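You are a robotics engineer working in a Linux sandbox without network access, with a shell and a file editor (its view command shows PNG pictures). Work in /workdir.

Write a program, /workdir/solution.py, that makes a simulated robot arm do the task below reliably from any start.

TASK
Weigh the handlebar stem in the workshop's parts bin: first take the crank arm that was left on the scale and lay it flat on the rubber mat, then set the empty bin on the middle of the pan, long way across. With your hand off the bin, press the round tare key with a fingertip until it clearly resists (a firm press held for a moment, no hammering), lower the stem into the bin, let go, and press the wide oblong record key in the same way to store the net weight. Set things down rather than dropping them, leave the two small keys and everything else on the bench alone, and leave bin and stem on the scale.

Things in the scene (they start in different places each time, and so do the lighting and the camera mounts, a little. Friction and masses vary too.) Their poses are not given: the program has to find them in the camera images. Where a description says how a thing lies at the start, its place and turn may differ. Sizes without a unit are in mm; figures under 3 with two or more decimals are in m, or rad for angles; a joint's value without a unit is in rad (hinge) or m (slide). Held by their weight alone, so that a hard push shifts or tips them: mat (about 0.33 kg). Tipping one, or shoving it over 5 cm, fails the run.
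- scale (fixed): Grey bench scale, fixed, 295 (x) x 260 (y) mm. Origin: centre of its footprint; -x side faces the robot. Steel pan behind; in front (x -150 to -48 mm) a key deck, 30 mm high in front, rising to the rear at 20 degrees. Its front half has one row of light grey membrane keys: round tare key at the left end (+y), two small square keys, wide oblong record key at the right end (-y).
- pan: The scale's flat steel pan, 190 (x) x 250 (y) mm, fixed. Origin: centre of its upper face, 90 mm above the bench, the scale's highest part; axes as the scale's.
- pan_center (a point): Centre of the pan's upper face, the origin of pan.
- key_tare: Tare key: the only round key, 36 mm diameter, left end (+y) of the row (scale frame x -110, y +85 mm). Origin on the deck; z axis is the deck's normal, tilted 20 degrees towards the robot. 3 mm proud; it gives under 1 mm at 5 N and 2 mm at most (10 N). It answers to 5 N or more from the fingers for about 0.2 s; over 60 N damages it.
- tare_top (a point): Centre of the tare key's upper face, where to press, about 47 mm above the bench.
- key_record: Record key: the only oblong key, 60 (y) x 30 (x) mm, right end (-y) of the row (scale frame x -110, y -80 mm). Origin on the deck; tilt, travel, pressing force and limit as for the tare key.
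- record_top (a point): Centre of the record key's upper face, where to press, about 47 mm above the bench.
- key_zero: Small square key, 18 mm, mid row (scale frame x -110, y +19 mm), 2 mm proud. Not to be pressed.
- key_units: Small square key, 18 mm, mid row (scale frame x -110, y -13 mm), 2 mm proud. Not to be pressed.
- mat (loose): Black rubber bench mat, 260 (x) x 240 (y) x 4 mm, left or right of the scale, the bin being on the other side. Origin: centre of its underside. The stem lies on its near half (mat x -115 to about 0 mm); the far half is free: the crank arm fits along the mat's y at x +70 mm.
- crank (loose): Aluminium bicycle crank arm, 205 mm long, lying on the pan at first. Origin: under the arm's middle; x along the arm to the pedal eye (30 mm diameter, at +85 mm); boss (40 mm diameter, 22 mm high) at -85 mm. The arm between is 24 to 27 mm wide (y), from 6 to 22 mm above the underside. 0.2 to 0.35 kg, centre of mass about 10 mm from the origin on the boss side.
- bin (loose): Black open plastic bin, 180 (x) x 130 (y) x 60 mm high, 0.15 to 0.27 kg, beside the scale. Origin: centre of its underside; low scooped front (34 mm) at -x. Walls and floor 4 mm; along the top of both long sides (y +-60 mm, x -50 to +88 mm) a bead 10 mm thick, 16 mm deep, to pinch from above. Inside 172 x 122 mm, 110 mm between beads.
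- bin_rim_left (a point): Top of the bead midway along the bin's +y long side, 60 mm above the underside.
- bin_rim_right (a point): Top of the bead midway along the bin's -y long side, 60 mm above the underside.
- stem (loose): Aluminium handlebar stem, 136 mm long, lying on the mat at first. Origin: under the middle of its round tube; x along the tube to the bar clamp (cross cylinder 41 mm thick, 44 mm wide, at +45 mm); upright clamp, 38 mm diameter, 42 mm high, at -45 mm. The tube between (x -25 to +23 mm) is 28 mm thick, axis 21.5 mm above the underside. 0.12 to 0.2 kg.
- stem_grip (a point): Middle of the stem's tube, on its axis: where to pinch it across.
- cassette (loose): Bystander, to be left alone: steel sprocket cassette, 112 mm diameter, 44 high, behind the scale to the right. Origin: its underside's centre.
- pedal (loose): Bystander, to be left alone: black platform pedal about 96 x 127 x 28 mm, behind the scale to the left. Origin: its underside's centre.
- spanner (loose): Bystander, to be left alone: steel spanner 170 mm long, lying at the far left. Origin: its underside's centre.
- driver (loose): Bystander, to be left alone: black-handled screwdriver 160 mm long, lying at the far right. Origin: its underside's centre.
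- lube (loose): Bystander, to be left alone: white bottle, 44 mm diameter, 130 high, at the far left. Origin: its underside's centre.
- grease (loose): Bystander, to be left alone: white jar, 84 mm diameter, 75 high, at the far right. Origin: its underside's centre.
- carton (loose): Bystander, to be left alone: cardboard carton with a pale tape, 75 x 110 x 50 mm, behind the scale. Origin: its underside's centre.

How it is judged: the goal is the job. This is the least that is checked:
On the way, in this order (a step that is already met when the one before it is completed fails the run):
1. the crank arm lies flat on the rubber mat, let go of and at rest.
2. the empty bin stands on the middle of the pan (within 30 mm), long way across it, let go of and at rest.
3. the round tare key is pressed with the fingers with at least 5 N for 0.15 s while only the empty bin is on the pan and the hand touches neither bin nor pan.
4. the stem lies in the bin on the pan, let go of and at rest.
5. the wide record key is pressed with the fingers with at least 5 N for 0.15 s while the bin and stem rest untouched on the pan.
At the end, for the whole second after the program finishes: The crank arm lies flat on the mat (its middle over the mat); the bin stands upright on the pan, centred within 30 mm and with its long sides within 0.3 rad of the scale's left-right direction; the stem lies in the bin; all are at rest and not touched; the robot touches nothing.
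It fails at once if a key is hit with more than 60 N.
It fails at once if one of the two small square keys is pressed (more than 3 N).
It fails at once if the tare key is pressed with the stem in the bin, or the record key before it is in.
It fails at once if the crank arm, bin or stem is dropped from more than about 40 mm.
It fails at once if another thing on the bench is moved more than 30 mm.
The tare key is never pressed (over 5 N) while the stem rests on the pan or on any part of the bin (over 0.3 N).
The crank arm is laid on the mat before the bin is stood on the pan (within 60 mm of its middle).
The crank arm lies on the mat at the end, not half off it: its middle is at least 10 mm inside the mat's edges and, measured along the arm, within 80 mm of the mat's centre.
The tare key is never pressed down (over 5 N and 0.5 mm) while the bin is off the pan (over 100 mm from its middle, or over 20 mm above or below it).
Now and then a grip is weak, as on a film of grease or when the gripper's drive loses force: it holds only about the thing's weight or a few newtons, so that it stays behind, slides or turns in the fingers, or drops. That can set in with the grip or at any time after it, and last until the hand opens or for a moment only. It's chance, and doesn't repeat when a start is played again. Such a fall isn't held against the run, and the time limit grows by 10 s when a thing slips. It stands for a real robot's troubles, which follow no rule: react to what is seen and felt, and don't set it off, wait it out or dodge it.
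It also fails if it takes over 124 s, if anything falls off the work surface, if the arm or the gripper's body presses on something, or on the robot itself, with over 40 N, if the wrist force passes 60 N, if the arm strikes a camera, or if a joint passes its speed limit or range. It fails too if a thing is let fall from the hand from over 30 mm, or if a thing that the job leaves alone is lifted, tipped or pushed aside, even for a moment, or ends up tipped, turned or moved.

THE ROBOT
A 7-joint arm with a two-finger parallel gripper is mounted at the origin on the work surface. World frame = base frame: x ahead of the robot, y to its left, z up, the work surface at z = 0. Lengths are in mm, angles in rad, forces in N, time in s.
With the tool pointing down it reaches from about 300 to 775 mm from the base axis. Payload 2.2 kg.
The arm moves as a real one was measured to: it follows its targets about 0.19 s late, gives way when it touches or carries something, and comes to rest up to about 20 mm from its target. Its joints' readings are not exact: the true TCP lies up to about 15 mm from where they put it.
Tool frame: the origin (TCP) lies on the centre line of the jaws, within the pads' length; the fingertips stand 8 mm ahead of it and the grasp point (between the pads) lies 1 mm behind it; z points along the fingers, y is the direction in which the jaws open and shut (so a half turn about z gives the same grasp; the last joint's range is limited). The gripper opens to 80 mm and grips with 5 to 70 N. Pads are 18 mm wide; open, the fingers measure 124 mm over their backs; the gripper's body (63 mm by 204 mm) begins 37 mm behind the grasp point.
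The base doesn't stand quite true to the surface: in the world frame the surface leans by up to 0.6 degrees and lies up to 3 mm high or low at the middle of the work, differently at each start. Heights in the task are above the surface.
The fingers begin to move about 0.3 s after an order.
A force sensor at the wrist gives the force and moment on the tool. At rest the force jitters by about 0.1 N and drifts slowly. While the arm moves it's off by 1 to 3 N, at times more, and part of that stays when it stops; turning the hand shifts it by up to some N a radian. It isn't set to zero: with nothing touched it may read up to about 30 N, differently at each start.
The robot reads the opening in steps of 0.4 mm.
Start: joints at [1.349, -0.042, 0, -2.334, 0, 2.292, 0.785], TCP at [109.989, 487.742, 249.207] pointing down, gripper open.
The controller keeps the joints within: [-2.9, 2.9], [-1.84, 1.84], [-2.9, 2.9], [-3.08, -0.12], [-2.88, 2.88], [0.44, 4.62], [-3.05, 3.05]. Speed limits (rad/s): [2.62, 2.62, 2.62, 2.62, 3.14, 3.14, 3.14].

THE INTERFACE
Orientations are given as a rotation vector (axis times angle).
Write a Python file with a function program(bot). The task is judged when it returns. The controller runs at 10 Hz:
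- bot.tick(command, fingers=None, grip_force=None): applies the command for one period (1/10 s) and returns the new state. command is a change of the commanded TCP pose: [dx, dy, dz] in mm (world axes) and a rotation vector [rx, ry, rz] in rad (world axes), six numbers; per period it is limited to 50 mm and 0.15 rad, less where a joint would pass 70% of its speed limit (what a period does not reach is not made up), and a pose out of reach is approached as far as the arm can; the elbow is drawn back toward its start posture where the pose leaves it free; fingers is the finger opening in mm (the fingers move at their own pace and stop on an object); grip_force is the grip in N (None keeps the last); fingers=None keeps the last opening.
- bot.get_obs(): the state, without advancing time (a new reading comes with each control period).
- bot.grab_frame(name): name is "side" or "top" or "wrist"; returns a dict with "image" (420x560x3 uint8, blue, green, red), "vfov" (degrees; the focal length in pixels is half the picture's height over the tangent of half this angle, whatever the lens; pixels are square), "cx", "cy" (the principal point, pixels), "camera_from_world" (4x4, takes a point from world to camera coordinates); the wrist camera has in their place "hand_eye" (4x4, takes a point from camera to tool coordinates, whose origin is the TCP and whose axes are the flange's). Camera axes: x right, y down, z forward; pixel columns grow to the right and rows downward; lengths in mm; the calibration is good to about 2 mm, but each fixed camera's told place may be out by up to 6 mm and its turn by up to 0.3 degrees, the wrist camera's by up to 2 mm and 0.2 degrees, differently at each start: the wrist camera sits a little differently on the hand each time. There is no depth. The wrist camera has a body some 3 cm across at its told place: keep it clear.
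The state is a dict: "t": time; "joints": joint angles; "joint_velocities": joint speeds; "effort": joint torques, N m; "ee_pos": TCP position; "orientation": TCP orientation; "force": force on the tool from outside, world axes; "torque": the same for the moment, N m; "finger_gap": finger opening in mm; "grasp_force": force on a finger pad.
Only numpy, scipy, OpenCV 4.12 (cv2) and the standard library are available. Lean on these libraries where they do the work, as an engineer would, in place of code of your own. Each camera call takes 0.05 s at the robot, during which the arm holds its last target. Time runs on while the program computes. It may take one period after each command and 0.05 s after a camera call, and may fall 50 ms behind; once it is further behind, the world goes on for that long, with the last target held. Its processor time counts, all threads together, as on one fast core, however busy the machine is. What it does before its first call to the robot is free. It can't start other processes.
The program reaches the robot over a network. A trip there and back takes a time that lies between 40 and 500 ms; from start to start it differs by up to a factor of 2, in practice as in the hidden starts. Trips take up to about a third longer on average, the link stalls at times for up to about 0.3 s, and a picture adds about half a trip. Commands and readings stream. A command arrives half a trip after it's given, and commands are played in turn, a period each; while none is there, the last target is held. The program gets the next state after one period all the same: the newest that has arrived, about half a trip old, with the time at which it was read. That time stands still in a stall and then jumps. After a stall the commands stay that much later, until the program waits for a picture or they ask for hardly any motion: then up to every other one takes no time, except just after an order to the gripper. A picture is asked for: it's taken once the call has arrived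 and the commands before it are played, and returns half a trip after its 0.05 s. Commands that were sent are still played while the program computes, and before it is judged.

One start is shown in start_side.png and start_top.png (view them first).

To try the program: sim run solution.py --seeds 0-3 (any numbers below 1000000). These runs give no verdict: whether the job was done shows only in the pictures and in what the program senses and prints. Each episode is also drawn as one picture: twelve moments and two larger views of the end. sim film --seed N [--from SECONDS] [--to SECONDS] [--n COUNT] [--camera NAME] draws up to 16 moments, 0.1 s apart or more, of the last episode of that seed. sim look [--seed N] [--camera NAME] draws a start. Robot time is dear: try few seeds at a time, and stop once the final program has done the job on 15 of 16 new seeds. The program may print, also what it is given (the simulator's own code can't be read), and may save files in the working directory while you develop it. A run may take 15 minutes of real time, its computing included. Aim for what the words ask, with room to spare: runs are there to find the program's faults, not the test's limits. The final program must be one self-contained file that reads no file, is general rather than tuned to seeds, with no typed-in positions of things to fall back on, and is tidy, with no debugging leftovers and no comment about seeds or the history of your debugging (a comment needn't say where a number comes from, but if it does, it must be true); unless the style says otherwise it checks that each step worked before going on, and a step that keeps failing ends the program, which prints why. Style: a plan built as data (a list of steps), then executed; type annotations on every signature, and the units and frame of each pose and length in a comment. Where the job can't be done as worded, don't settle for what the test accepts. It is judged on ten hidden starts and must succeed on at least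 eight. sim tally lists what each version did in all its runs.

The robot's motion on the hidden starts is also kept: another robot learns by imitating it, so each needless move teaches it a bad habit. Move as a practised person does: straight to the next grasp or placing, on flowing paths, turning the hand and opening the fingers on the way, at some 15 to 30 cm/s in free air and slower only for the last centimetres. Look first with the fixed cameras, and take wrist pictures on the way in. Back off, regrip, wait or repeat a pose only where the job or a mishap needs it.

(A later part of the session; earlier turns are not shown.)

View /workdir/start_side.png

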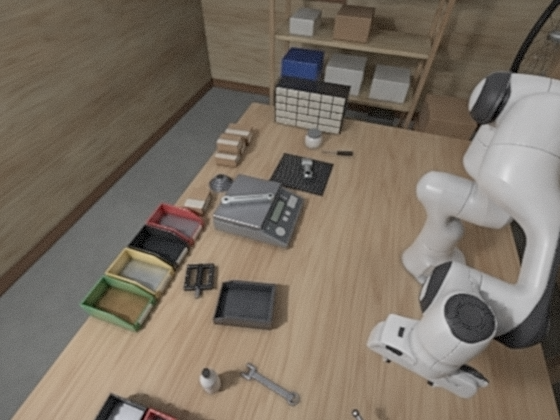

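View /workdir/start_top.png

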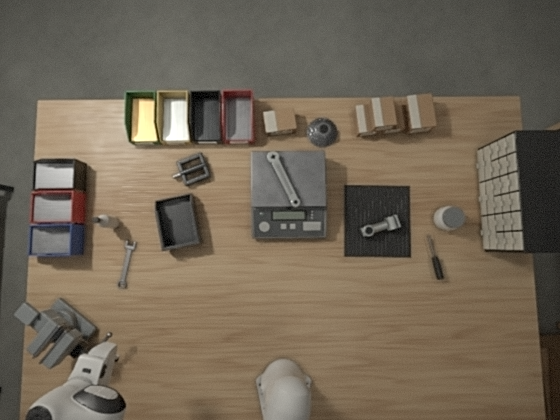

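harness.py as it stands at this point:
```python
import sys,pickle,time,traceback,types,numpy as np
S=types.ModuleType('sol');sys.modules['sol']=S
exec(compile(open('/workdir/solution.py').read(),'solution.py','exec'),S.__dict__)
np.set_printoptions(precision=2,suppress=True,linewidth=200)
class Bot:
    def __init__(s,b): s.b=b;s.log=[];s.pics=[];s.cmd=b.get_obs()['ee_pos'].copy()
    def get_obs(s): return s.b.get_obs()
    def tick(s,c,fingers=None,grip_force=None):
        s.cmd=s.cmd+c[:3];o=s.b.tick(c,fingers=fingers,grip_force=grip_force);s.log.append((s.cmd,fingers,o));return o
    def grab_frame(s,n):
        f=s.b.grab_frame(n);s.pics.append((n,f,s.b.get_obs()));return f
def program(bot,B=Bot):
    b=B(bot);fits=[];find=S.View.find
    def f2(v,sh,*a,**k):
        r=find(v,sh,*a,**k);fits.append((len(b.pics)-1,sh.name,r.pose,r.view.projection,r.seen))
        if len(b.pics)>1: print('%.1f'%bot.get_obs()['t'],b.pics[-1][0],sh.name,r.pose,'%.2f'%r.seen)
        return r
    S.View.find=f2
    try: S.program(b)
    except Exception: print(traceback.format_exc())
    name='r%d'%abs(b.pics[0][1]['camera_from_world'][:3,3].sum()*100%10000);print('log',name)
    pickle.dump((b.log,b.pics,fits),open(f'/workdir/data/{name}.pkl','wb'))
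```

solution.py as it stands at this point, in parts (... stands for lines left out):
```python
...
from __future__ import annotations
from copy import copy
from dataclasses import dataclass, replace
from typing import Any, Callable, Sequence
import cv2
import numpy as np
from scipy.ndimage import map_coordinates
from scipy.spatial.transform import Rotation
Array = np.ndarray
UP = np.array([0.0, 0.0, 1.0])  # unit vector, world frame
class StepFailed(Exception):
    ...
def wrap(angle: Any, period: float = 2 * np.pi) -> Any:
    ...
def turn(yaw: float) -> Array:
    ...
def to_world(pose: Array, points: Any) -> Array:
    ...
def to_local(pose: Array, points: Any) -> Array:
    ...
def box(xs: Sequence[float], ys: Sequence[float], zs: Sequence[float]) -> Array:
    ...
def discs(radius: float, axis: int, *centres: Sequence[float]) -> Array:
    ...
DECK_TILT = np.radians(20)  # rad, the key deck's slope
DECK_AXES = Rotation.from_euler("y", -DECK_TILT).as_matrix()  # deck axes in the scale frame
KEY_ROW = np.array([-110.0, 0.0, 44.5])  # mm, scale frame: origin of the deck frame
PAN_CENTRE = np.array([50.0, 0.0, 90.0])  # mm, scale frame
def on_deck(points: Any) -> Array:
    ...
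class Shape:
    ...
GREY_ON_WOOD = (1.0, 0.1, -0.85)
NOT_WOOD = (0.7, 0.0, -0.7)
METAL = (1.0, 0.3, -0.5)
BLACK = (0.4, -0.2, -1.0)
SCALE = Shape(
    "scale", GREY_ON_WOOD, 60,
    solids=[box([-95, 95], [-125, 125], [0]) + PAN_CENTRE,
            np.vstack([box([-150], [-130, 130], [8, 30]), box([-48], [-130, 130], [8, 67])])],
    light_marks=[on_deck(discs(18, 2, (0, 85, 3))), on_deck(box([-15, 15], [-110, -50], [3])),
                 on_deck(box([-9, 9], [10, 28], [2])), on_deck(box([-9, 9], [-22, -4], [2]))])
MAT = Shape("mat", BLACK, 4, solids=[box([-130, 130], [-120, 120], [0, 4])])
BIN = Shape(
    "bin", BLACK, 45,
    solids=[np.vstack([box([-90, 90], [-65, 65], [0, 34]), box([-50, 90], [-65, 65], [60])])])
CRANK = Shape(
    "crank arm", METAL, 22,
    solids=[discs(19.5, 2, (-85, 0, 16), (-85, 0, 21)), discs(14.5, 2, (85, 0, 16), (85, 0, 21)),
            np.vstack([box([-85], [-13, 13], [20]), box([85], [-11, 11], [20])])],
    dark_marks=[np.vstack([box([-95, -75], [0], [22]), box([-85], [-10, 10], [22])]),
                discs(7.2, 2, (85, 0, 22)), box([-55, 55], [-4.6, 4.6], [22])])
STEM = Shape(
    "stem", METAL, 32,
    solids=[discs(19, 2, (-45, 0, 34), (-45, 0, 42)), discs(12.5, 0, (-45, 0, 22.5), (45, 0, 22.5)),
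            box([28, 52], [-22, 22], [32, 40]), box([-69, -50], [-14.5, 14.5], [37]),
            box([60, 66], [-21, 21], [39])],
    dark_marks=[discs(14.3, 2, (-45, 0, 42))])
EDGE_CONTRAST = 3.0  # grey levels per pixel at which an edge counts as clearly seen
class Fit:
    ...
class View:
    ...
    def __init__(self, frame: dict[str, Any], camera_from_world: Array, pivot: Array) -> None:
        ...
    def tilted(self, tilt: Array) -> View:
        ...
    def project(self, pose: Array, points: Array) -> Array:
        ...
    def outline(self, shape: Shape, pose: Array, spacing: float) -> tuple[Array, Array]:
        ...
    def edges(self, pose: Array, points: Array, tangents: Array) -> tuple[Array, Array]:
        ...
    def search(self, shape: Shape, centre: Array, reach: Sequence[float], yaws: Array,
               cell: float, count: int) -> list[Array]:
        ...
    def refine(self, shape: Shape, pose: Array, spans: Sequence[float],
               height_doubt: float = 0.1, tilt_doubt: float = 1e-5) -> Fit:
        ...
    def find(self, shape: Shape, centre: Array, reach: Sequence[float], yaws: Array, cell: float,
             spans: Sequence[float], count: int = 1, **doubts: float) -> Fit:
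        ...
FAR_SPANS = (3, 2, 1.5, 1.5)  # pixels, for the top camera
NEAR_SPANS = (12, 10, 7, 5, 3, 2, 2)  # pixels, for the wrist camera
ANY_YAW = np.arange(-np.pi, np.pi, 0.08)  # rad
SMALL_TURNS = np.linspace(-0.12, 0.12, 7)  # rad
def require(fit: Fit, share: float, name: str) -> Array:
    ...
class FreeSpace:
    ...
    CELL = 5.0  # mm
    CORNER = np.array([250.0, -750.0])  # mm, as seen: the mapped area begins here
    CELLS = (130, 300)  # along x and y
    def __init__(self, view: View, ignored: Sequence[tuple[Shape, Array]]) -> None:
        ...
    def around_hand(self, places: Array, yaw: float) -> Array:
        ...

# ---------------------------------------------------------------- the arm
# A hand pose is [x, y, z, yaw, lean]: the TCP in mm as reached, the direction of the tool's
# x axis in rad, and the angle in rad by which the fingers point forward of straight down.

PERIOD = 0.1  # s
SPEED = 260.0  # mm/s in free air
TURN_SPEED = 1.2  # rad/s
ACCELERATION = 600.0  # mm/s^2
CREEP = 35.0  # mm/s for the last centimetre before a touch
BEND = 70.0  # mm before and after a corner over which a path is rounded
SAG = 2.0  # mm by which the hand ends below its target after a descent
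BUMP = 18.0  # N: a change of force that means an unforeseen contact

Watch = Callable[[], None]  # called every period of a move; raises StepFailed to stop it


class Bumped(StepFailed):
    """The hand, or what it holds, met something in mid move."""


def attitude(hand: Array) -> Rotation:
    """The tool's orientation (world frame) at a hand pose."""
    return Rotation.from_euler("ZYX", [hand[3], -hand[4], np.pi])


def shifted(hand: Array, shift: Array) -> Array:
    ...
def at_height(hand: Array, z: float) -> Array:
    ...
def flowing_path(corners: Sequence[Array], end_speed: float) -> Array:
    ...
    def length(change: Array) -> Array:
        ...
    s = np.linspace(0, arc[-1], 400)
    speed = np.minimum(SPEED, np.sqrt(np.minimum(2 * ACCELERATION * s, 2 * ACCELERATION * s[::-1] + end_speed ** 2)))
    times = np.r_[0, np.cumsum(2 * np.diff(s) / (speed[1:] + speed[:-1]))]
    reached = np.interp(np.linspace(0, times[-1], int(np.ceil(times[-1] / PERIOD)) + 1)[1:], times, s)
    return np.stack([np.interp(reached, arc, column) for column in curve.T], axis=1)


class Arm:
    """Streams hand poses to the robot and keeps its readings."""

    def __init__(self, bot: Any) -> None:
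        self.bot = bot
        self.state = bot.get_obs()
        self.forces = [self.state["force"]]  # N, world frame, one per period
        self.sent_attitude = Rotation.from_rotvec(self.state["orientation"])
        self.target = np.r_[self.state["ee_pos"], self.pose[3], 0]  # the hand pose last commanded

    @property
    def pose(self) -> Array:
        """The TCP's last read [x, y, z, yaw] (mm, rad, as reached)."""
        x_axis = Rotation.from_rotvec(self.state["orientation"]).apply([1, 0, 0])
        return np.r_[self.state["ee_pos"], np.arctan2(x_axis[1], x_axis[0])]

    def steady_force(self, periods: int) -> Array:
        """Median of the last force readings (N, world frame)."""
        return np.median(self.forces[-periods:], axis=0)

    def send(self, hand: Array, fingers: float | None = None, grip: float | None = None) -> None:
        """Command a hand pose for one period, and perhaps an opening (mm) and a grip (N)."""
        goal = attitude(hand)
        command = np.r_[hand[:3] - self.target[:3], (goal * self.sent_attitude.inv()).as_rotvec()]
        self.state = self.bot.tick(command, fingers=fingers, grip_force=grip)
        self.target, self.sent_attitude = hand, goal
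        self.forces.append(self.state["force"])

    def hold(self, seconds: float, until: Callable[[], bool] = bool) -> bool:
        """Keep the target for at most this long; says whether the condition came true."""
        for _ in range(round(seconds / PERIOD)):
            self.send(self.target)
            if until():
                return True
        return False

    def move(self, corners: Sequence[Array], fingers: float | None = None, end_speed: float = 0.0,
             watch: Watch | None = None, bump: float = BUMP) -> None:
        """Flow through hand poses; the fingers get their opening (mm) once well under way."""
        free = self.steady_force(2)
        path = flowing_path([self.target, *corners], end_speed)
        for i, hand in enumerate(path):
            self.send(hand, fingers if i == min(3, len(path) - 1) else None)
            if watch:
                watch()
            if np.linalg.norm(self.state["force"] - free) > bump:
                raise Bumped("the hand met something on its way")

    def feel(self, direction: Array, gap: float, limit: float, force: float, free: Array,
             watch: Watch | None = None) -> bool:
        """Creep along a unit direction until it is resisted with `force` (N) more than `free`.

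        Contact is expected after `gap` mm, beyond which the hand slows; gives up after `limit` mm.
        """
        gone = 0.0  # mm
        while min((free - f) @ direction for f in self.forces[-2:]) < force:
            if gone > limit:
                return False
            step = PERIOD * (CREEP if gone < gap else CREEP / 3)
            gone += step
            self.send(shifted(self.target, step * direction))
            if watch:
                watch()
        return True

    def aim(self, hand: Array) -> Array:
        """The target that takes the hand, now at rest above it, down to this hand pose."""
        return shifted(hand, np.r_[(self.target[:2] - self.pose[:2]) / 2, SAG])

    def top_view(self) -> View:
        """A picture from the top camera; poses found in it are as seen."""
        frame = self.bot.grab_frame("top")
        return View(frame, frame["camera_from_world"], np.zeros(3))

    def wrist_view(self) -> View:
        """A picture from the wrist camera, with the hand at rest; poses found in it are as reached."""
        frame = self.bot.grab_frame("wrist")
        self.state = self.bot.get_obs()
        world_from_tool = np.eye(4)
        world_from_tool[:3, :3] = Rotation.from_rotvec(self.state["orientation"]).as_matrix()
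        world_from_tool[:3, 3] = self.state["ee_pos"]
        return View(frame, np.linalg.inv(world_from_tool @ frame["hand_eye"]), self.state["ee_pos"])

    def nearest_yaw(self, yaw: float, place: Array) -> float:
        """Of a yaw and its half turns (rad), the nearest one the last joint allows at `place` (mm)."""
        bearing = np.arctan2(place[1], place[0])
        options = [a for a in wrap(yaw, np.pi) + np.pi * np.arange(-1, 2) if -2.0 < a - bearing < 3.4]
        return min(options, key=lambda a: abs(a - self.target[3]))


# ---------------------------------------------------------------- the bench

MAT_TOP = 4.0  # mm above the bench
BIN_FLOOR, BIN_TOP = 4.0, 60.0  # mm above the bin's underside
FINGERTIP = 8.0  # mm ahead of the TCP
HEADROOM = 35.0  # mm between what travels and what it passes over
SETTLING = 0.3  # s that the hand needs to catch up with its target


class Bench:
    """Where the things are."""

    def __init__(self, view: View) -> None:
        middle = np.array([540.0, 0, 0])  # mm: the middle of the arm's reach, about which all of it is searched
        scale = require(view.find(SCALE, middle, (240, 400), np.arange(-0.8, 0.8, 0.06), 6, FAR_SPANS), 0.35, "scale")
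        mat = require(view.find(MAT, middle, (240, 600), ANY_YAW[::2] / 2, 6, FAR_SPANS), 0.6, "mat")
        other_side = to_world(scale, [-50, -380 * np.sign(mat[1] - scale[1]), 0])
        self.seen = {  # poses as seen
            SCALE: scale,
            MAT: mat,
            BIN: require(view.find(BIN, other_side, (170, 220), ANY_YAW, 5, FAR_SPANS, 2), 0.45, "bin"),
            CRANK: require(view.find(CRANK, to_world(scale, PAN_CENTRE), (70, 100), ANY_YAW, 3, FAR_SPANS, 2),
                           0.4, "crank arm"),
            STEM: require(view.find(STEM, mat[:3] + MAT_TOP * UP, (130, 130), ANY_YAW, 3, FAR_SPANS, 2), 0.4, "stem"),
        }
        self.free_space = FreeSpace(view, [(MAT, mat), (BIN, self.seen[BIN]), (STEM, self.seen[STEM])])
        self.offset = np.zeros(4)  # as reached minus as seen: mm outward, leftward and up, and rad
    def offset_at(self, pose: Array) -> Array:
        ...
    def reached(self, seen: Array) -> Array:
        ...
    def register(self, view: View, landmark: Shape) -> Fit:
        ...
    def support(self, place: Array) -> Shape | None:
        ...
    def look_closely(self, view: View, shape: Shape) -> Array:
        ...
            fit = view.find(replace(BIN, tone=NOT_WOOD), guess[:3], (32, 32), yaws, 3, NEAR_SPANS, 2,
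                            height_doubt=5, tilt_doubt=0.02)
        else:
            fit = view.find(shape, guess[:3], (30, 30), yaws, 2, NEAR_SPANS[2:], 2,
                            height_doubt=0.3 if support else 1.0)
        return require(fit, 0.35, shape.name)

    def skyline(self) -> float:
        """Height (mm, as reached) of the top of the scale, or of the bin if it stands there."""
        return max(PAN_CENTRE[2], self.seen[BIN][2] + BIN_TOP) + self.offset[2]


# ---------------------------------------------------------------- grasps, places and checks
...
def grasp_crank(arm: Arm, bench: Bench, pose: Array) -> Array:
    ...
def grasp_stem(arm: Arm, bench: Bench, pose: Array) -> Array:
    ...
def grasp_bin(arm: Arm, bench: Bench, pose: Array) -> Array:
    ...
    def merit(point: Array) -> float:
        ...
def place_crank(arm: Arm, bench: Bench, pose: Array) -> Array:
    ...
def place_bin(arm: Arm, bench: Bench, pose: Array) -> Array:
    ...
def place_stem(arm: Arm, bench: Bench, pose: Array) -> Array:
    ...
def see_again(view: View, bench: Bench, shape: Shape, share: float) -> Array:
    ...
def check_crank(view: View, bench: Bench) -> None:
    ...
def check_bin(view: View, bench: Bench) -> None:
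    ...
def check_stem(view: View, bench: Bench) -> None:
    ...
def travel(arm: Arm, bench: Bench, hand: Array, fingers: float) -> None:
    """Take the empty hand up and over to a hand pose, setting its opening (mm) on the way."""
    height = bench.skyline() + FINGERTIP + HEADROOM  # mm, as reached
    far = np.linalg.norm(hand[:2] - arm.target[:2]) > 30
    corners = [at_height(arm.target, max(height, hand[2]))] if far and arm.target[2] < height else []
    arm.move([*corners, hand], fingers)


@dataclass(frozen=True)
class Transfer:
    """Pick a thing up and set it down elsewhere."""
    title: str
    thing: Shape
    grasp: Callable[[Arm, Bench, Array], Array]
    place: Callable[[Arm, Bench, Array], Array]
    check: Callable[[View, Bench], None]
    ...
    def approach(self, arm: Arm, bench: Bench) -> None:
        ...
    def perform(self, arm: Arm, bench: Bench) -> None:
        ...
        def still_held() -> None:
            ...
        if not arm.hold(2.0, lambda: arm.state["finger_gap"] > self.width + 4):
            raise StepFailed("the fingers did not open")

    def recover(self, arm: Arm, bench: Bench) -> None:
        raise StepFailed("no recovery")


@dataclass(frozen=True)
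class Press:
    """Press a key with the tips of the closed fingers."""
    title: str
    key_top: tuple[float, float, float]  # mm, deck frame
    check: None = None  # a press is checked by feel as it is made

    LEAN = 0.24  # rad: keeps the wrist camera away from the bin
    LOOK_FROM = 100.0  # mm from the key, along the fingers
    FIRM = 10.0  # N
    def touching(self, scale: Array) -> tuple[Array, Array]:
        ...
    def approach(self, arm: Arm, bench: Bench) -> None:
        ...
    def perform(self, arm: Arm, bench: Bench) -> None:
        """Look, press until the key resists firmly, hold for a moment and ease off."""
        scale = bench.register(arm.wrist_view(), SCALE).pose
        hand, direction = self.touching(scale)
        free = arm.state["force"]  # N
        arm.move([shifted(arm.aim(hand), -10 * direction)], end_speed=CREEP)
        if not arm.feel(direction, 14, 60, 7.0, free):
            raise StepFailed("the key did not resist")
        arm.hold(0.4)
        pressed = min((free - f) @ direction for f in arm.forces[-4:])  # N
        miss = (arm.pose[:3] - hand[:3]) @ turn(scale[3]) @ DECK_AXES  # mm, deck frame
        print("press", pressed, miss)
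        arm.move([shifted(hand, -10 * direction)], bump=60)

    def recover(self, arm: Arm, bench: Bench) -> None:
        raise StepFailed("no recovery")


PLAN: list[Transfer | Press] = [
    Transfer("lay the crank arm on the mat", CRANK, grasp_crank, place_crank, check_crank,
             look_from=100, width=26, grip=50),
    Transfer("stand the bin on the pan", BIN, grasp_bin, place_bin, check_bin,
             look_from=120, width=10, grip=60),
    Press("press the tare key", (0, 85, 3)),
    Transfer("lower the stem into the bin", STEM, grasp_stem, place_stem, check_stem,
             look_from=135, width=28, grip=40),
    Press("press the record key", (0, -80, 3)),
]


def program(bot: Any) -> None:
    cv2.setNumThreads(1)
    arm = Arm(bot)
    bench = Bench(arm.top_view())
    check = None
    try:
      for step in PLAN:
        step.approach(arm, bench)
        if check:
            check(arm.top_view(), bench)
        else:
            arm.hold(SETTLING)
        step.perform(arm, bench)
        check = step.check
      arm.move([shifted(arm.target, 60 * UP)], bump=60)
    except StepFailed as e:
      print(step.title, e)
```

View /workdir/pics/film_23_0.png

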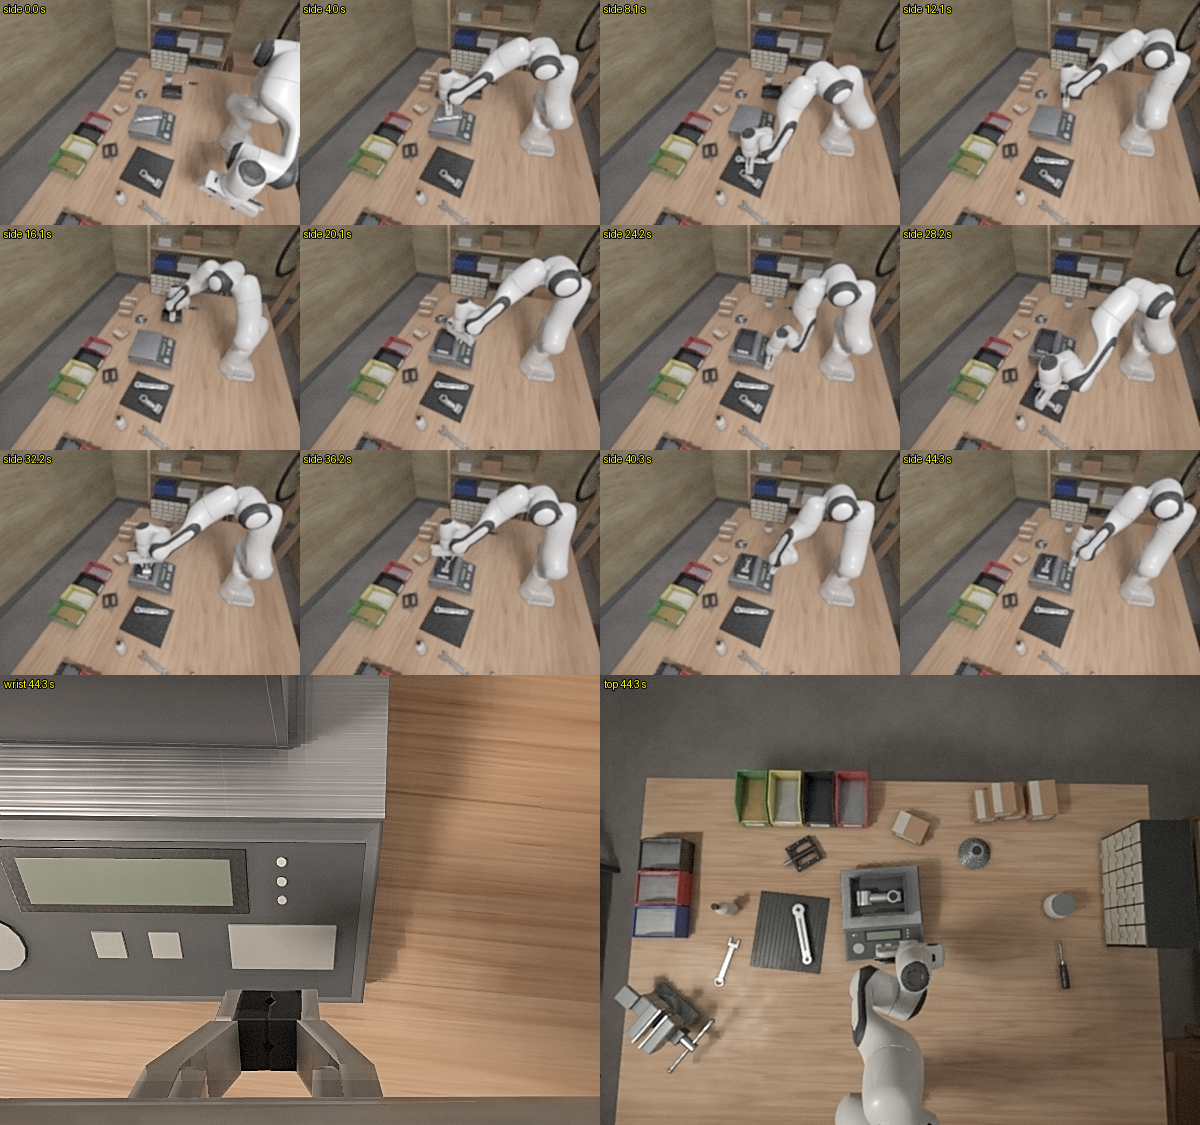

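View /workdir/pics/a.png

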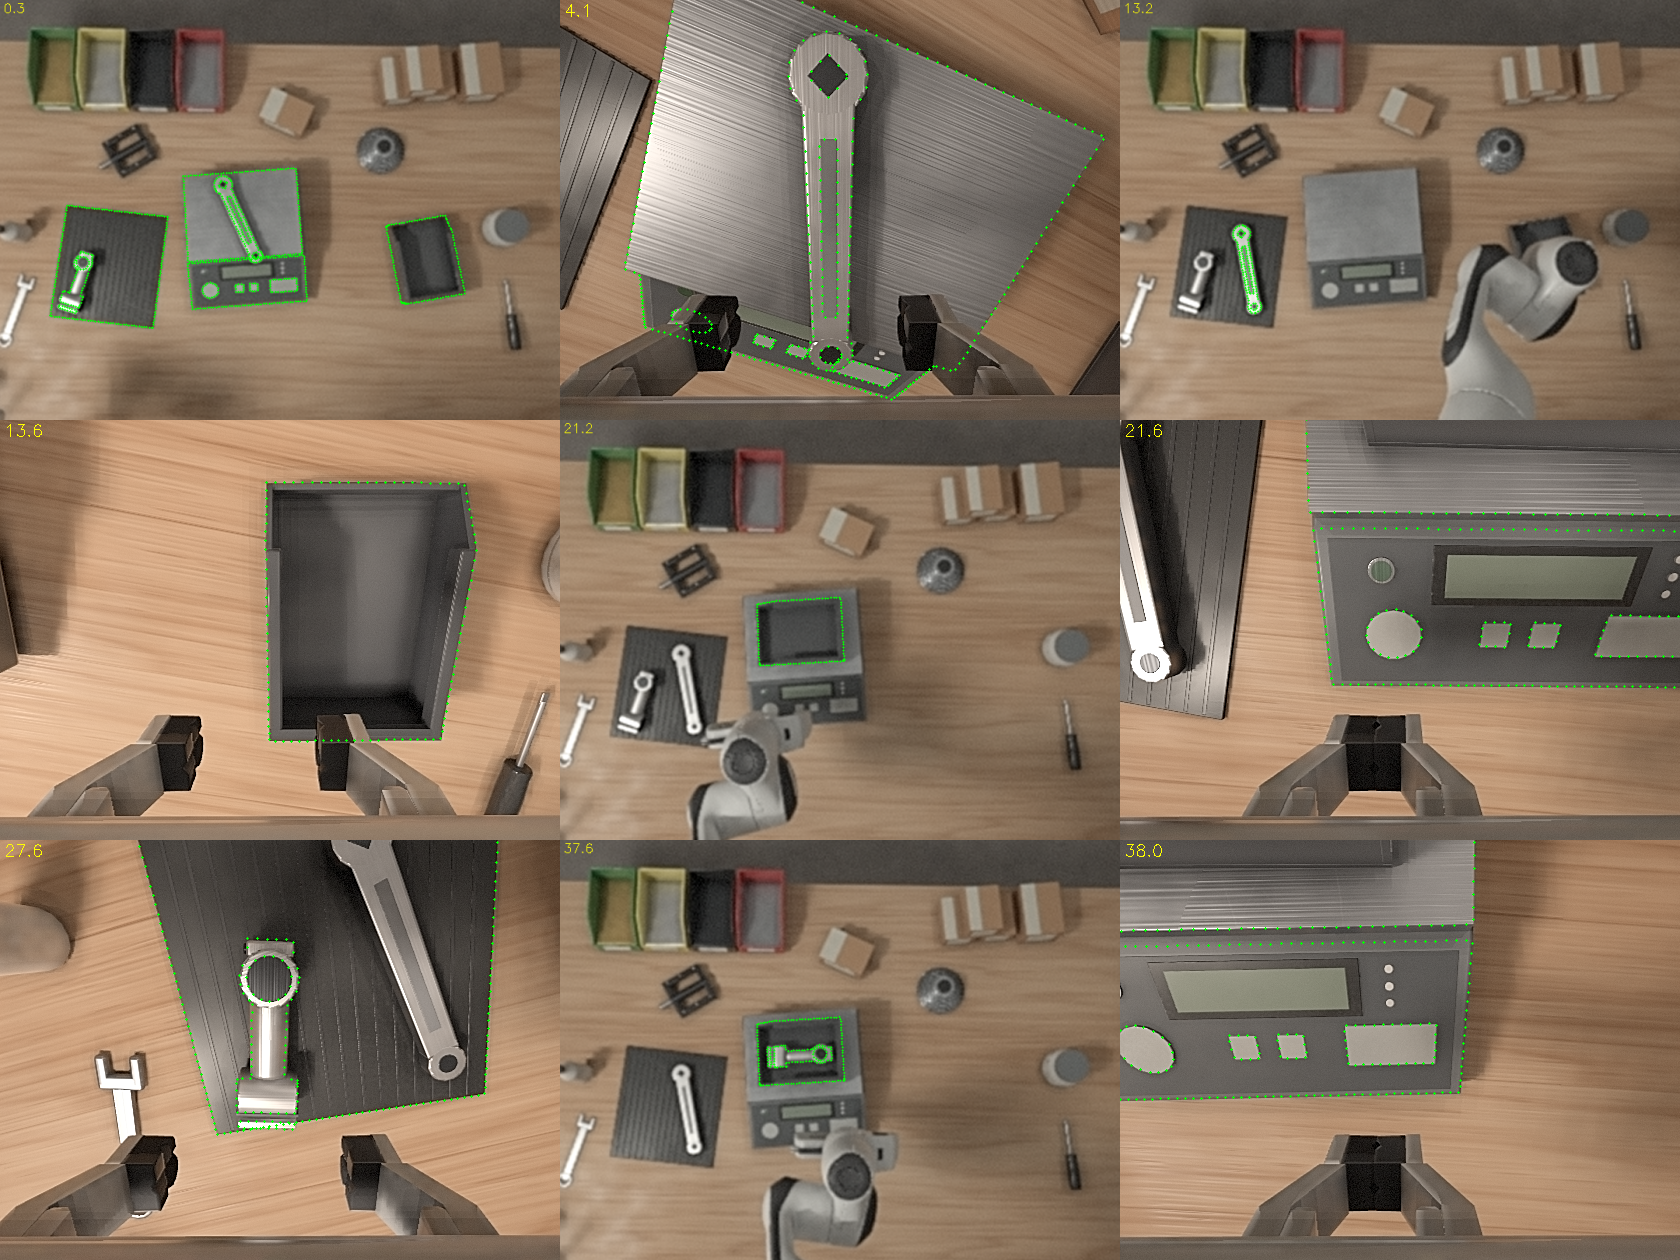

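```bash
cd /workdir; python3 - <<'E'
s=open('solution.py').read()
def cut(a,b,new):
    global s
    i=s.index(a);j=s.index(b,i) if b else len(s);s=s[:i]+new+s[j:]
s=s.replace("SAG = 2.0  # mm by which the hand ends below its target after a descent\n","MAX_TRIM = 25.0  # mm by which commands may be offset to make up for sag and friction\n")
s=s.replace("ACCELERATION = 600.0","ACCELERATION = 500.0").replace("TURN_SPEED = 1.2","TURN_SPEED = 1.1")
cut("class Arm:","    def top_view",'''class Arm:
    """Streams hand poses to the robot, trimmed so that the hand really gets there."""

    def __init__(self, bot: Any) -> None:
        self.bot = bot
        self.state = bot.get_obs()
        self.target = np.r_[self.pose, 0]  # the hand pose last asked for
        self.trim = np.zeros(3)  # mm, world frame, added to the target
        self.lag = 4.0  # periods from a command to the reading that shows it
        self.sent = [self.state["ee_pos"]] * 12  # mm, world frame: the last positions commanded
        self.sent_attitude = Rotation.from_rotvec(self.state["orientation"])
        self.forces = [self.state["force"]]  # N, world frame, one per reading

    @property
    def pose(self) -> Array:
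        """The TCP's last read [x, y, z, yaw] (mm, rad, as reached)."""
        x_axis = Rotation.from_rotvec(self.state["orientation"]).apply([1, 0, 0])
        return np.r_[self.state["ee_pos"], np.arctan2(x_axis[1], x_axis[0])]

    @property
    def gap(self) -> float:
        """The fingers' opening (mm)."""
        return self.state["finger_gap"]

    def steady_force(self, readings: int) -> Array:
        """Median of the last force readings (N, world frame)."""
        return np.median(self.forces[-readings:], axis=0)

    def resistance(self, direction: Array, free: Array, readings: int) -> float:
        """The least force (N) against a unit direction in the last readings, beyond the `free` force."""
        return min((free - force) @ direction for force in self.forces[-readings:])

    def send(self, hand: Array, fingers: float | None = None, grip: float | None = None) -> None:
        """Command a hand pose for one period, and perhaps an opening (mm) and a grip (N)."""
        position, goal, before = hand[:3] + self.trim, attitude(hand), self.state["t"]
        command = np.r_[position - self.sent[-1], (goal * self.sent_attitude.inv()).as_rotvec()]
        self.state = self.bot.tick(command, fingers=fingers, grip_force=grip)
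        self.target, self.sent, self.sent_attitude = hand, [*self.sent[1:], position], goal
        self.fresh = self.state["t"] > before + PERIOD / 2
        if self.fresh:
            self.forces.append(self.state["force"])

    def correct(self, axes: Sequence[float] = (1, 1, 1)) -> None:
        """Learn the lag from fast motion, and the trim along those world axes that move slowly."""
        if not self.fresh:
            return
        sent = np.array(self.sent[::-1])
        k = int(self.lag)
        step = sent[k] - sent[k + 1]  # mm per period
        error = self.state["ee_pos"] - (sent[k] - (self.lag - k) * step)  # mm
        if np.linalg.norm(step) > 0.7 * SPEED * PERIOD:
            self.lag = float(np.clip(self.lag - 0.25 * error @ step / (step @ step), 2, 9))
        pace = np.abs(np.diff(sent[:k + 2], axis=0)).max(0) / PERIOD  # mm/s
        gain = 0.25 * np.asarray(axes) / (1 + (pace / 60) ** 4)
        self.trim = np.clip(self.trim - gain * (error + self.trim), -MAX_TRIM, MAX_TRIM)

    def relax(self, fingers: float | None = None) -> None:
        """Stop pushing: make the place where the hand is its target, and perhaps order an opening (mm)."""
        self.trim = np.zeros(3)
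        self.send(np.r_[self.pose[:3] + UP, self.target[3:]], fingers)

    def hold(self, seconds: float, until: Callable[[], bool] | None = None, correcting: bool = False) -> bool:
        """Keep the target for at most this long; says whether the condition came true."""
        for _ in range(round(seconds / PERIOD)):
            if until and until():
                return True
            self.send(self.target)
            if correcting:
                self.correct()
        return False

    def move(self, corners: Sequence[Array], fingers: float | None = None, end_speed: float = 0.0,
             watch: Watch | None = None, free: Array | None = None) -> None:
        """Flow through hand poses; the fingers get their opening (mm) once clear of the start.

        `free` is the force reading (N) without contact, if the hand touches something at first.
        """
        free = self.steady_force(2) if free is None else free
        allowed = BUMP + np.linalg.norm(self.state["force"] - free)  # N
        path = flowing_path([self.target, *corners], end_speed)
        clear = min(np.sum(np.linalg.norm(path[:, :3] - self.target[:3], axis=1) < 40), len(path) - 1)
        for i, hand in enumerate(path):
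            self.send(hand, fingers if i == clear else None)
            self.correct()
            if watch:
                watch()
            if np.linalg.norm(self.state["force"] - free) > allowed:
                self.relax()
                raise StepFailed("the hand met something on its way")

    def feel(self, contact: Array, direction: Array, force: float, free: Array,
             overrun: float, watch: Watch | None = None) -> bool:
        """Creep along a unit direction until resisted with `force` (N) beyond the `free` reading.

        The hand slows further past the point of expected `contact` (mm, as reached) and gives
        up `overrun` mm beyond it.
        """
        while self.resistance(direction, free, 2) < force:
            past = (self.target[:3] - contact) @ direction  # mm
            if past > overrun:
                return False
            short = (contact - self.pose[:3]) @ direction  # mm
            step = PERIOD * (CREEP if past < 6 or short > 7 else CREEP / 2)
            self.send(shifted(self.target, step * direction))
            if short > 2 and self.resistance(direction, free, 1) < 2:
                self.correct((1, 1, 0))
            if watch:
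                watch()
        return True

''')
s=s.replace("        self.forces = [self.state[\"force\"]]  # N, world frame, one per reading\n","        self.forces = [self.state[\"force\"]]  # N, world frame, one per reading\n        self.fresh = True  # whether the last period brought a new reading\n")
cut("class Bumped","def attitude","")
cut("@dataclass(frozen=True)\nclass Transfer","PLAN: list",'''class Slipped(StepFailed):
    """The thing left the fingers, or was not in them."""


@dataclass(frozen=True)
class Transfer:
    """Pick a thing up and set it down elsewhere."""
    title: str
    thing: Shape
    grasp: Callable[[Arm, Bench, Array], Array]
    place: Callable[[Arm, Bench, Array], Array]
    check: Callable[[View, Bench], None]
    look_from: float  # mm above the grasp, where the wrist picture is taken
    width: float  # mm between the pads when it is held
    grip: float  # N

    def approach(self, arm: Arm, bench: Bench) -> None:
        """Bring the open hand over the thing."""
        grasp = self.grasp(arm, bench, bench.reached(bench.seen[self.thing]))
        travel(arm, bench, shifted(grasp, self.look_from * UP), self.width + 30)

    def perform(self, arm: Arm, bench: Bench) -> None:
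        """Look, grasp, carry, set down and let go."""
        pose = bench.look_closely(arm.wrist_view(), self.thing)  # as reached
        held_at = self.take(arm, pose, self.grasp(arm, bench, pose))
        goal = self.place(arm, bench, pose)  # as seen
        rest = bench.reached(goal)
        hand = np.r_[to_world(rest, held_at), arm.target[3] + wrap(rest[3] - pose[3]), 0]
        height = bench.skyline() + HEADROOM + held_at[2]  # mm, as reached
        arm.move([at_height(arm.target, height), at_height(hand, height), shifted(hand, 13 * UP)],
                 end_speed=CREEP, watch=lambda: self.require_held(arm))
        self.set_down(arm, hand[:3])
        bench.seen[self.thing] = goal

    def take(self, arm: Arm, pose: Array, grasp: Array) -> Array:
        """Close the fingers at a hand pose; gives the TCP (mm) in the frame of the thing at `pose`."""
        arm.move([grasp])
        if not arm.hold(2.0, lambda: np.linalg.norm(arm.pose[:3] - grasp[:3]) < 15, correcting=True):
            raise StepFailed(f"the hand did not get down to the {self.thing.name}")
        arm.send(grasp, 0, self.grip)
        arm.hold(1.5, lambda: arm.gap < self.width + 27, correcting=True)
        arm.hold(1.5, lambda: arm.gap < self.width + 4 and arm.state["grasp_force"] > 1)
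        self.require_held(arm)
        x, _, z = to_local(pose, arm.pose[:3])
        return np.array([x, to_local(pose, grasp[:3])[1], z])  # the jaws have centred it

    def require_held(self, arm: Arm) -> None:
        """Stop if the fingers have shut on nothing."""
        if arm.gap < self.width / 4:
            raise Slipped(f"the {self.thing.name} is not in the fingers")

    def set_down(self, arm: Arm, contact: Array) -> None:
        """Lower the thing until it rests, with the TCP about at `contact` (mm, as reached), and let go."""
        free = arm.steady_force(4)
        if not arm.feel(contact, -UP, 4.0, free, 40, lambda: self.require_held(arm)):
            raise StepFailed(f"the {self.thing.name} found nothing to rest on")
        if arm.pose[2] > contact[2] + 7:  # it hangs askew: a light grip lets it lie down flat
            arm.send(arm.target, grip=8)
            arm.feel(contact, -UP, 9.0, free, 10)
        arm.relax(self.width + 16)
        if not arm.hold(2.0, lambda: arm.gap > self.width + 3 and arm.state["grasp_force"] < 1):
            raise StepFailed("the fingers did not come free")

    def recover(self, arm: Arm, bench: Bench, failure: StepFailed) -> None:
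        """Free the hand and find out where the thing lies now."""
        place = arm.pose - bench.offset_at(arm.pose)  # as seen
        if isinstance(failure, Slipped) and np.linalg.norm(place[:3] - bench.seen[self.thing][:3]) < 100:
            arm.send(arm.target, self.width + 30)
            return  # it stayed behind, where the wrist camera will find it
        if arm.gap > self.width / 4 and arm.state["grasp_force"] > 1:
            self.set_down(arm, np.r_[arm.pose[:2], bench.offset[2]])
        bearing = np.arctan2(place[1], place[0])
        height = max(arm.target[2], bench.skyline() + 100)  # mm, as reached
        travel(arm, bench, np.r_[turn(bearing) @ [330, 0, height], arm.target[3], 0], self.width + 30)
        arm.hold(SETTLING)
        bench.find_lost(arm.top_view(), self.thing, place)


@dataclass(frozen=True)
class Press:
    """Press a key with the tips of the closed fingers."""
    title: str
    key_top: tuple[float, float, float]  # mm, deck frame
    check: None = None  # a press is checked by feel while it is made

    LEAN = 0.24  # rad: keeps the wrist camera away from the bin
    LOOK_FROM = 100.0  # mm from the key, along the fingers
    FIRM = 8.0  # N along the key's axis

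    def touching(self, scale: Array) -> tuple[Array, Array]:
        """The hand pose that just touches the key, and the fingers' direction (world frame)."""
        hand = np.r_[to_world(scale, on_deck(self.key_top)), scale[3], self.LEAN]
        direction = attitude(hand).apply(UP)
        return shifted(hand, -FINGERTIP * direction), direction

    def approach(self, arm: Arm, bench: Bench) -> None:
        """Bring the closed hand in front of the key."""
        hand, direction = self.touching(bench.reached(bench.seen[SCALE]))
        travel(arm, bench, shifted(hand, -self.LOOK_FROM * direction), 0)

    def perform(self, arm: Arm, bench: Bench) -> None:
        """Look, press until the key resists firmly, and hold for a moment."""
        scale = bench.register(arm.wrist_view(), SCALE).pose  # as reached
        deck_axes = turn(scale[3]) @ DECK_AXES  # world frame
        hand, direction = self.touching(scale)
        free = arm.state["force"]  # N
        arm.move([shifted(hand, -10 * direction)], end_speed=CREEP)
        arm.feel(hand[:3], direction, self.FIRM, free, 45)
        held = arm.hold(1.2, lambda: arm.resistance(-deck_axes[:, 2], free, 4) > self.FIRM)
        miss = (arm.pose[:3] - hand[:3]) @ deck_axes  # mm, deck frame
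        arm.relax()
        if not held:
            raise StepFailed("the key did not resist")
        if np.any(np.abs(miss) > (13, 13, 9)):
            raise StepFailed("the fingers were not on the key")

    def recover(self, arm: Arm, bench: Bench, failure: StepFailed) -> None:
        """Nothing to undo: the next approach lifts the hand off the deck."""


''')
s=s.replace('''    def skyline(self)''','''    def find_lost(self, view: View, shape: Shape, near: Array) -> None:
        """Find a thing in a top picture, on the bench or the pan round about `near` (mm, as seen)."""
        pan = to_world(self.seen[SCALE], PAN_CENTRE)
        on_bench = view.find(shape, np.r_[near[:2], 2], (220, 260), ANY_YAW, 4, FAR_SPANS, 3)
        on_pan = view.find(shape, pan, (100, 130), ANY_YAW, 4, FAR_SPANS, 3)
        fit = on_pan if self.support(on_bench.pose) is SCALE or on_pan.seen > on_bench.seen else on_bench
        self.seen[shape] = require(fit, 0.4, shape.name)

    def skyline(self)''')
s=s.replace('''watch: Watch | None = None, free: Array | None = None) -> None:
        """Flow through hand poses; the fingers get their opening (mm) once clear of the start.

        `free` is the force reading (N) without contact, if the hand touches something at first.
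        """
        free = self.steady_force(2) if free is None else free
        allowed = BUMP + np.linalg.norm(self.state["force"] - free)  # N
''','''watch: Watch | None = None) -> None:
        """Flow through hand poses; the fingers get their opening (mm) once clear of the start."""
        allowed = BUMP + np.linalg.norm(self.state["force"] - self.idle_force)  # N
''').replace('self.state["force"] - free) > allowed','self.state["force"] - self.idle_force) > allowed')
s=s.replace("        self.fresh = True ","        self.idle_force = self.state[\"force\"]  # N, world frame: the reading with nothing touched\n        self.fresh = True ")
s=s.replace("        self.state = self.bot.get_obs()\n        world","        self.state = self.bot.get_obs()\n        self.idle_force = self.state[\"force\"]\n        self.sent = [self.sent[-1]] * len(self.sent)\n        world")
s=s.replace('        free = arm.state["force"]  # N\n','').replace("self.FIRM, free, 45","self.FIRM, arm.idle_force, 45").replace("[:, 2], free, 4)","[:, 2], arm.idle_force, 4)")
cut("def program","",'''ATTEMPTS = 4  # per step


def execute(plan: Sequence[Transfer | Press], arm: Arm, bench: Bench) -> None:
    """Do the steps in turn, repeating one that fails.

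    A set-down is checked with the top camera from the start of the next step, where the arm
    no longer hides it, and before that step touches anything.
    """
    failures = [0] * len(plan)
    index, check = 0, None
    while index < len(plan):
        try:
            plan[index].approach(arm, bench)
            if check:
                check(arm.top_view(), bench)
                check = None
            else:
                arm.hold(SETTLING)
            plan[index].perform(arm, bench)
            index, check = index + 1, plan[index].check
        except StepFailed as failure:
            if check:
                index, check = index - 1, None
            failures[index] += 1
            print(f"Could not {plan[index].title}: {failure}.")
            if failures[index] == ATTEMPTS:
                raise StepFailed(f"that step failed {ATTEMPTS} times") from failure
            plan[index].recover(arm, bench, failure)


def program(bot: Any) -> None:
    """Look at the bench, carry out the plan and lift the hand clear."""
    cv2.setNumThreads(1)
    arm = Arm(bot)
    try:
        execute(PLAN, arm, Bench(arm.top_view()))
        arm.move([shifted(arm.target, -60 * attitude(arm.target).apply(UP))])
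        arm.hold(SETTLING)
        print("The stem is weighed.")
    except StepFailed as failure:
        print(f"Stopped: {failure}.")
''')
s=s.replace("]\n\n\nATTEMPTS","]\nATTEMPTS")
open('solution.py','w').write(s)
h=open('harness.py').read()
h=h.replace("    try: S.program(b)",'''    take=S.Transfer.take;feel=S.Arm.feel
    def t2(s,arm,pose,g):
        r=take(s,arm,pose,g);print('%.1f'%arm.state['t'],'  take err',arm.pose[:3]-g[:3],'gap %.1f F %.0f lag %.1f'%(arm.gap,arm.state['grasp_force'],arm.lag),g[3:]);return r
    def fe(arm,c,*a):
        t=arm.state['t'];r=feel(arm,c,*a);print('%.1f'%arm.state['t'],'  feel',r,arm.pose[:3]-c,'%.1fs'%(arm.state['t']-t));return r
    S.Transfer.take=t2;S.Arm.feel=fe
    try: S.program(b)''').replace("if len(b.pics)>1: print","if r.seen<.55: print").replace("print('log',name)","print('log',name,' '.join('%s%.0f'%(f[1][:2],100*f[4]) for f in fits))")
open('harness.py','w').write(h)
E
sim run harness.py --seeds 1-4
```

```text
seed 1: ran (44.72 s, 0.44 s of it while the program computed)
  peaks (forces smoothed over 0.04 s; joint_speed as a share of its limit): {'wrist_N': 16.66, 'joint_speed': 0.54}
  printed:
    6.5   take err [1.8  0.01 0.07] gap 25.5 F 50 lag 4.3 [2.72 0.  ]
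    10.2   feel True [ 3.67 -0.38  0.16] 1.3s
    17.3   take err [2.04 1.1  0.71] gap 9.6 F 60 lag 4.2 [3.05 0.  ]
    20.7   feel True [-0.93  1.85 -0.39] 1.1s
    26.2   feel True [ 0.56 -1.4   1.18] 1.1s
    32.3   take err [ 1.42 -0.81  0.52] gap 27.3 F 40 lag 4.3 [0.61 0.  ]
    36.3   feel True [ 0.84 -2.86 -0.19] 1.2s
    42.0   feel True [ 1.31 -0.08 -0.6 ] 1.2s
    The stem is weighed.
    log r5882 sc63 ma96 bi84 cr65 st69 sc67 cr74 cr87 bi76 bi61 sc63 ma77 st57 bi78 st69 sc65
seed 2: ran (46.08 s, 0.41 s of it while the program computed)
  peaks (forces smoothed over 0.04 s; joint_speed as a share of its limit): {'wrist_N': 23.88, 'joint_speed': 0.48}
  printed:
    7.1   take err [-0.35  0.62 -1.19] gap 25.5 F 50 lag 5.1 [0.44 0.  ]
    10.6   feel True [ 3.1  -0.06  1.84] 1.3s
    18.2   take err [ 1.96 -1.61 -1.09] gap 9.2 F 60 lag 5.1 [-0.37  0.  ]
    21.6   feel True [-1.99 -1.74  1.54] 1.2s
    27.5   feel True [ 1.18 -1.03 -0.11] 1.2s
    33.1   take err [1.62 0.58 0.09] gap 27.3 F 40 lag 5.2 [0.99 0.  ]
    37.1   feel True [-0.67  3.11 -1.23] 1.1s
    43.2   feel True [ 1.96  0.83 -0.26] 1.2s
    The stem is weighed.
    log r9317 sc59 ma97 bi69 cr75 st57 sc56 cr86 cr93 bi77 bi67 sc68 ma84 st60 bi65 st72 sc69
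seed 3: ran (51.04 s, 0.46 s of it while the program computed)
  peaks (forces smoothed over 0.04 s; joint_speed as a share of its limit): {'wrist_N': 16.56, 'joint_speed': 0.56}
  printed:
    6.5   take err [ 1.86  0.04 -0.14] gap 25.5 F 50 lag 3.8 [2.89 0.  ]
    10.4   feel True [ 2.04 -0.01 -4.11] 1.4s
    17.5   take err [ 2.12  1.65 -1.82] gap 9.2 F 60 lag 3.9 [2.85 0.  ]
    Could not stand the bin on the pan: the bin is not in the fingers.
    20.6 top bin [585.87 -68.98  90.     0.02] 0.40
    24.6   take err [ 1.69  2.13 -2.17] gap 12.7 F 1 lag 4.2 [2.84 0.  ]
    28.2   feel True [-0.74  1.86  0.43] 1.1s
    33.4   feel True [ 1.82 -0.7  -0.11] 1.1s
    39.2   take err [ 1.54 -0.97 -0.  ] gap 27.3 F 40 lag 3.8 [-0.86  0.  ]
    43.0   feel True [-0.43 -0.89  2.77] 1.1s
    48.3   feel True [ 2.07  0.71 -0.85] 1.1s
    The stem is weighed.
    log r8272 sc65 ma97 bi84 cr88 st72 sc65 cr59 cr79 bi73 bi84 bi40 bi71 bi63 sc66 ma81 st63 bi67 st65 sc69
seed 4: ran (42.33 s, 0.43 s of it while the program computed)
  peaks (forces smoothed over 0.04 s; joint_speed as a share of its limit): {'wrist_N': 18.79, 'joint_speed': 0.44}
  printed:
    4.7 wrist scale [580.83 -74.5    5.98  -0.03] 0.41
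    6.7   take err [ 0.72 -0.52 -1.08] gap 25.5 F 50 lag 3.8 [0.44 0.  ]
    9.7   feel True [ 1.76 -0.69  0.83] 1.1s
    16.3   take err [ 2.47 -0.64 -0.36] gap 9.2 F 60 lag 3.9 [-0.27  0.  ]
    19.9   feel True [-1.68 -1.06  2.85] 1.1s
    25.1   feel True [ 0.16 -0.19  1.73] 1.0s
    30.4   take err [ 2.73  1.06 -0.61] gap 27.3 F 40 lag 4.0 [0.24 0.  ]
    34.3   feel True [-0.22  0.91  0.95] 1.2s
    39.5   feel True [ 0.1  -0.29  2.73] 1.0s
    The stem is weighed.
    log r2488 sc61 ma97 bi82 cr90 st67 sc41 cr89 cr86 bi75 bi71 sc63 ma74 st66 bi84 st74 sc59
seed 1 drawn, picture: /workdir/pics/film_27_1.png
seed 2 drawn, picture: /workdir/pics/film_27_2.png
seed 3 drawn, picture: /workdir/pics/film_27_3.png
seed 4 drawn, picture: /workdir/pics/film_27_4.png
4 run
```

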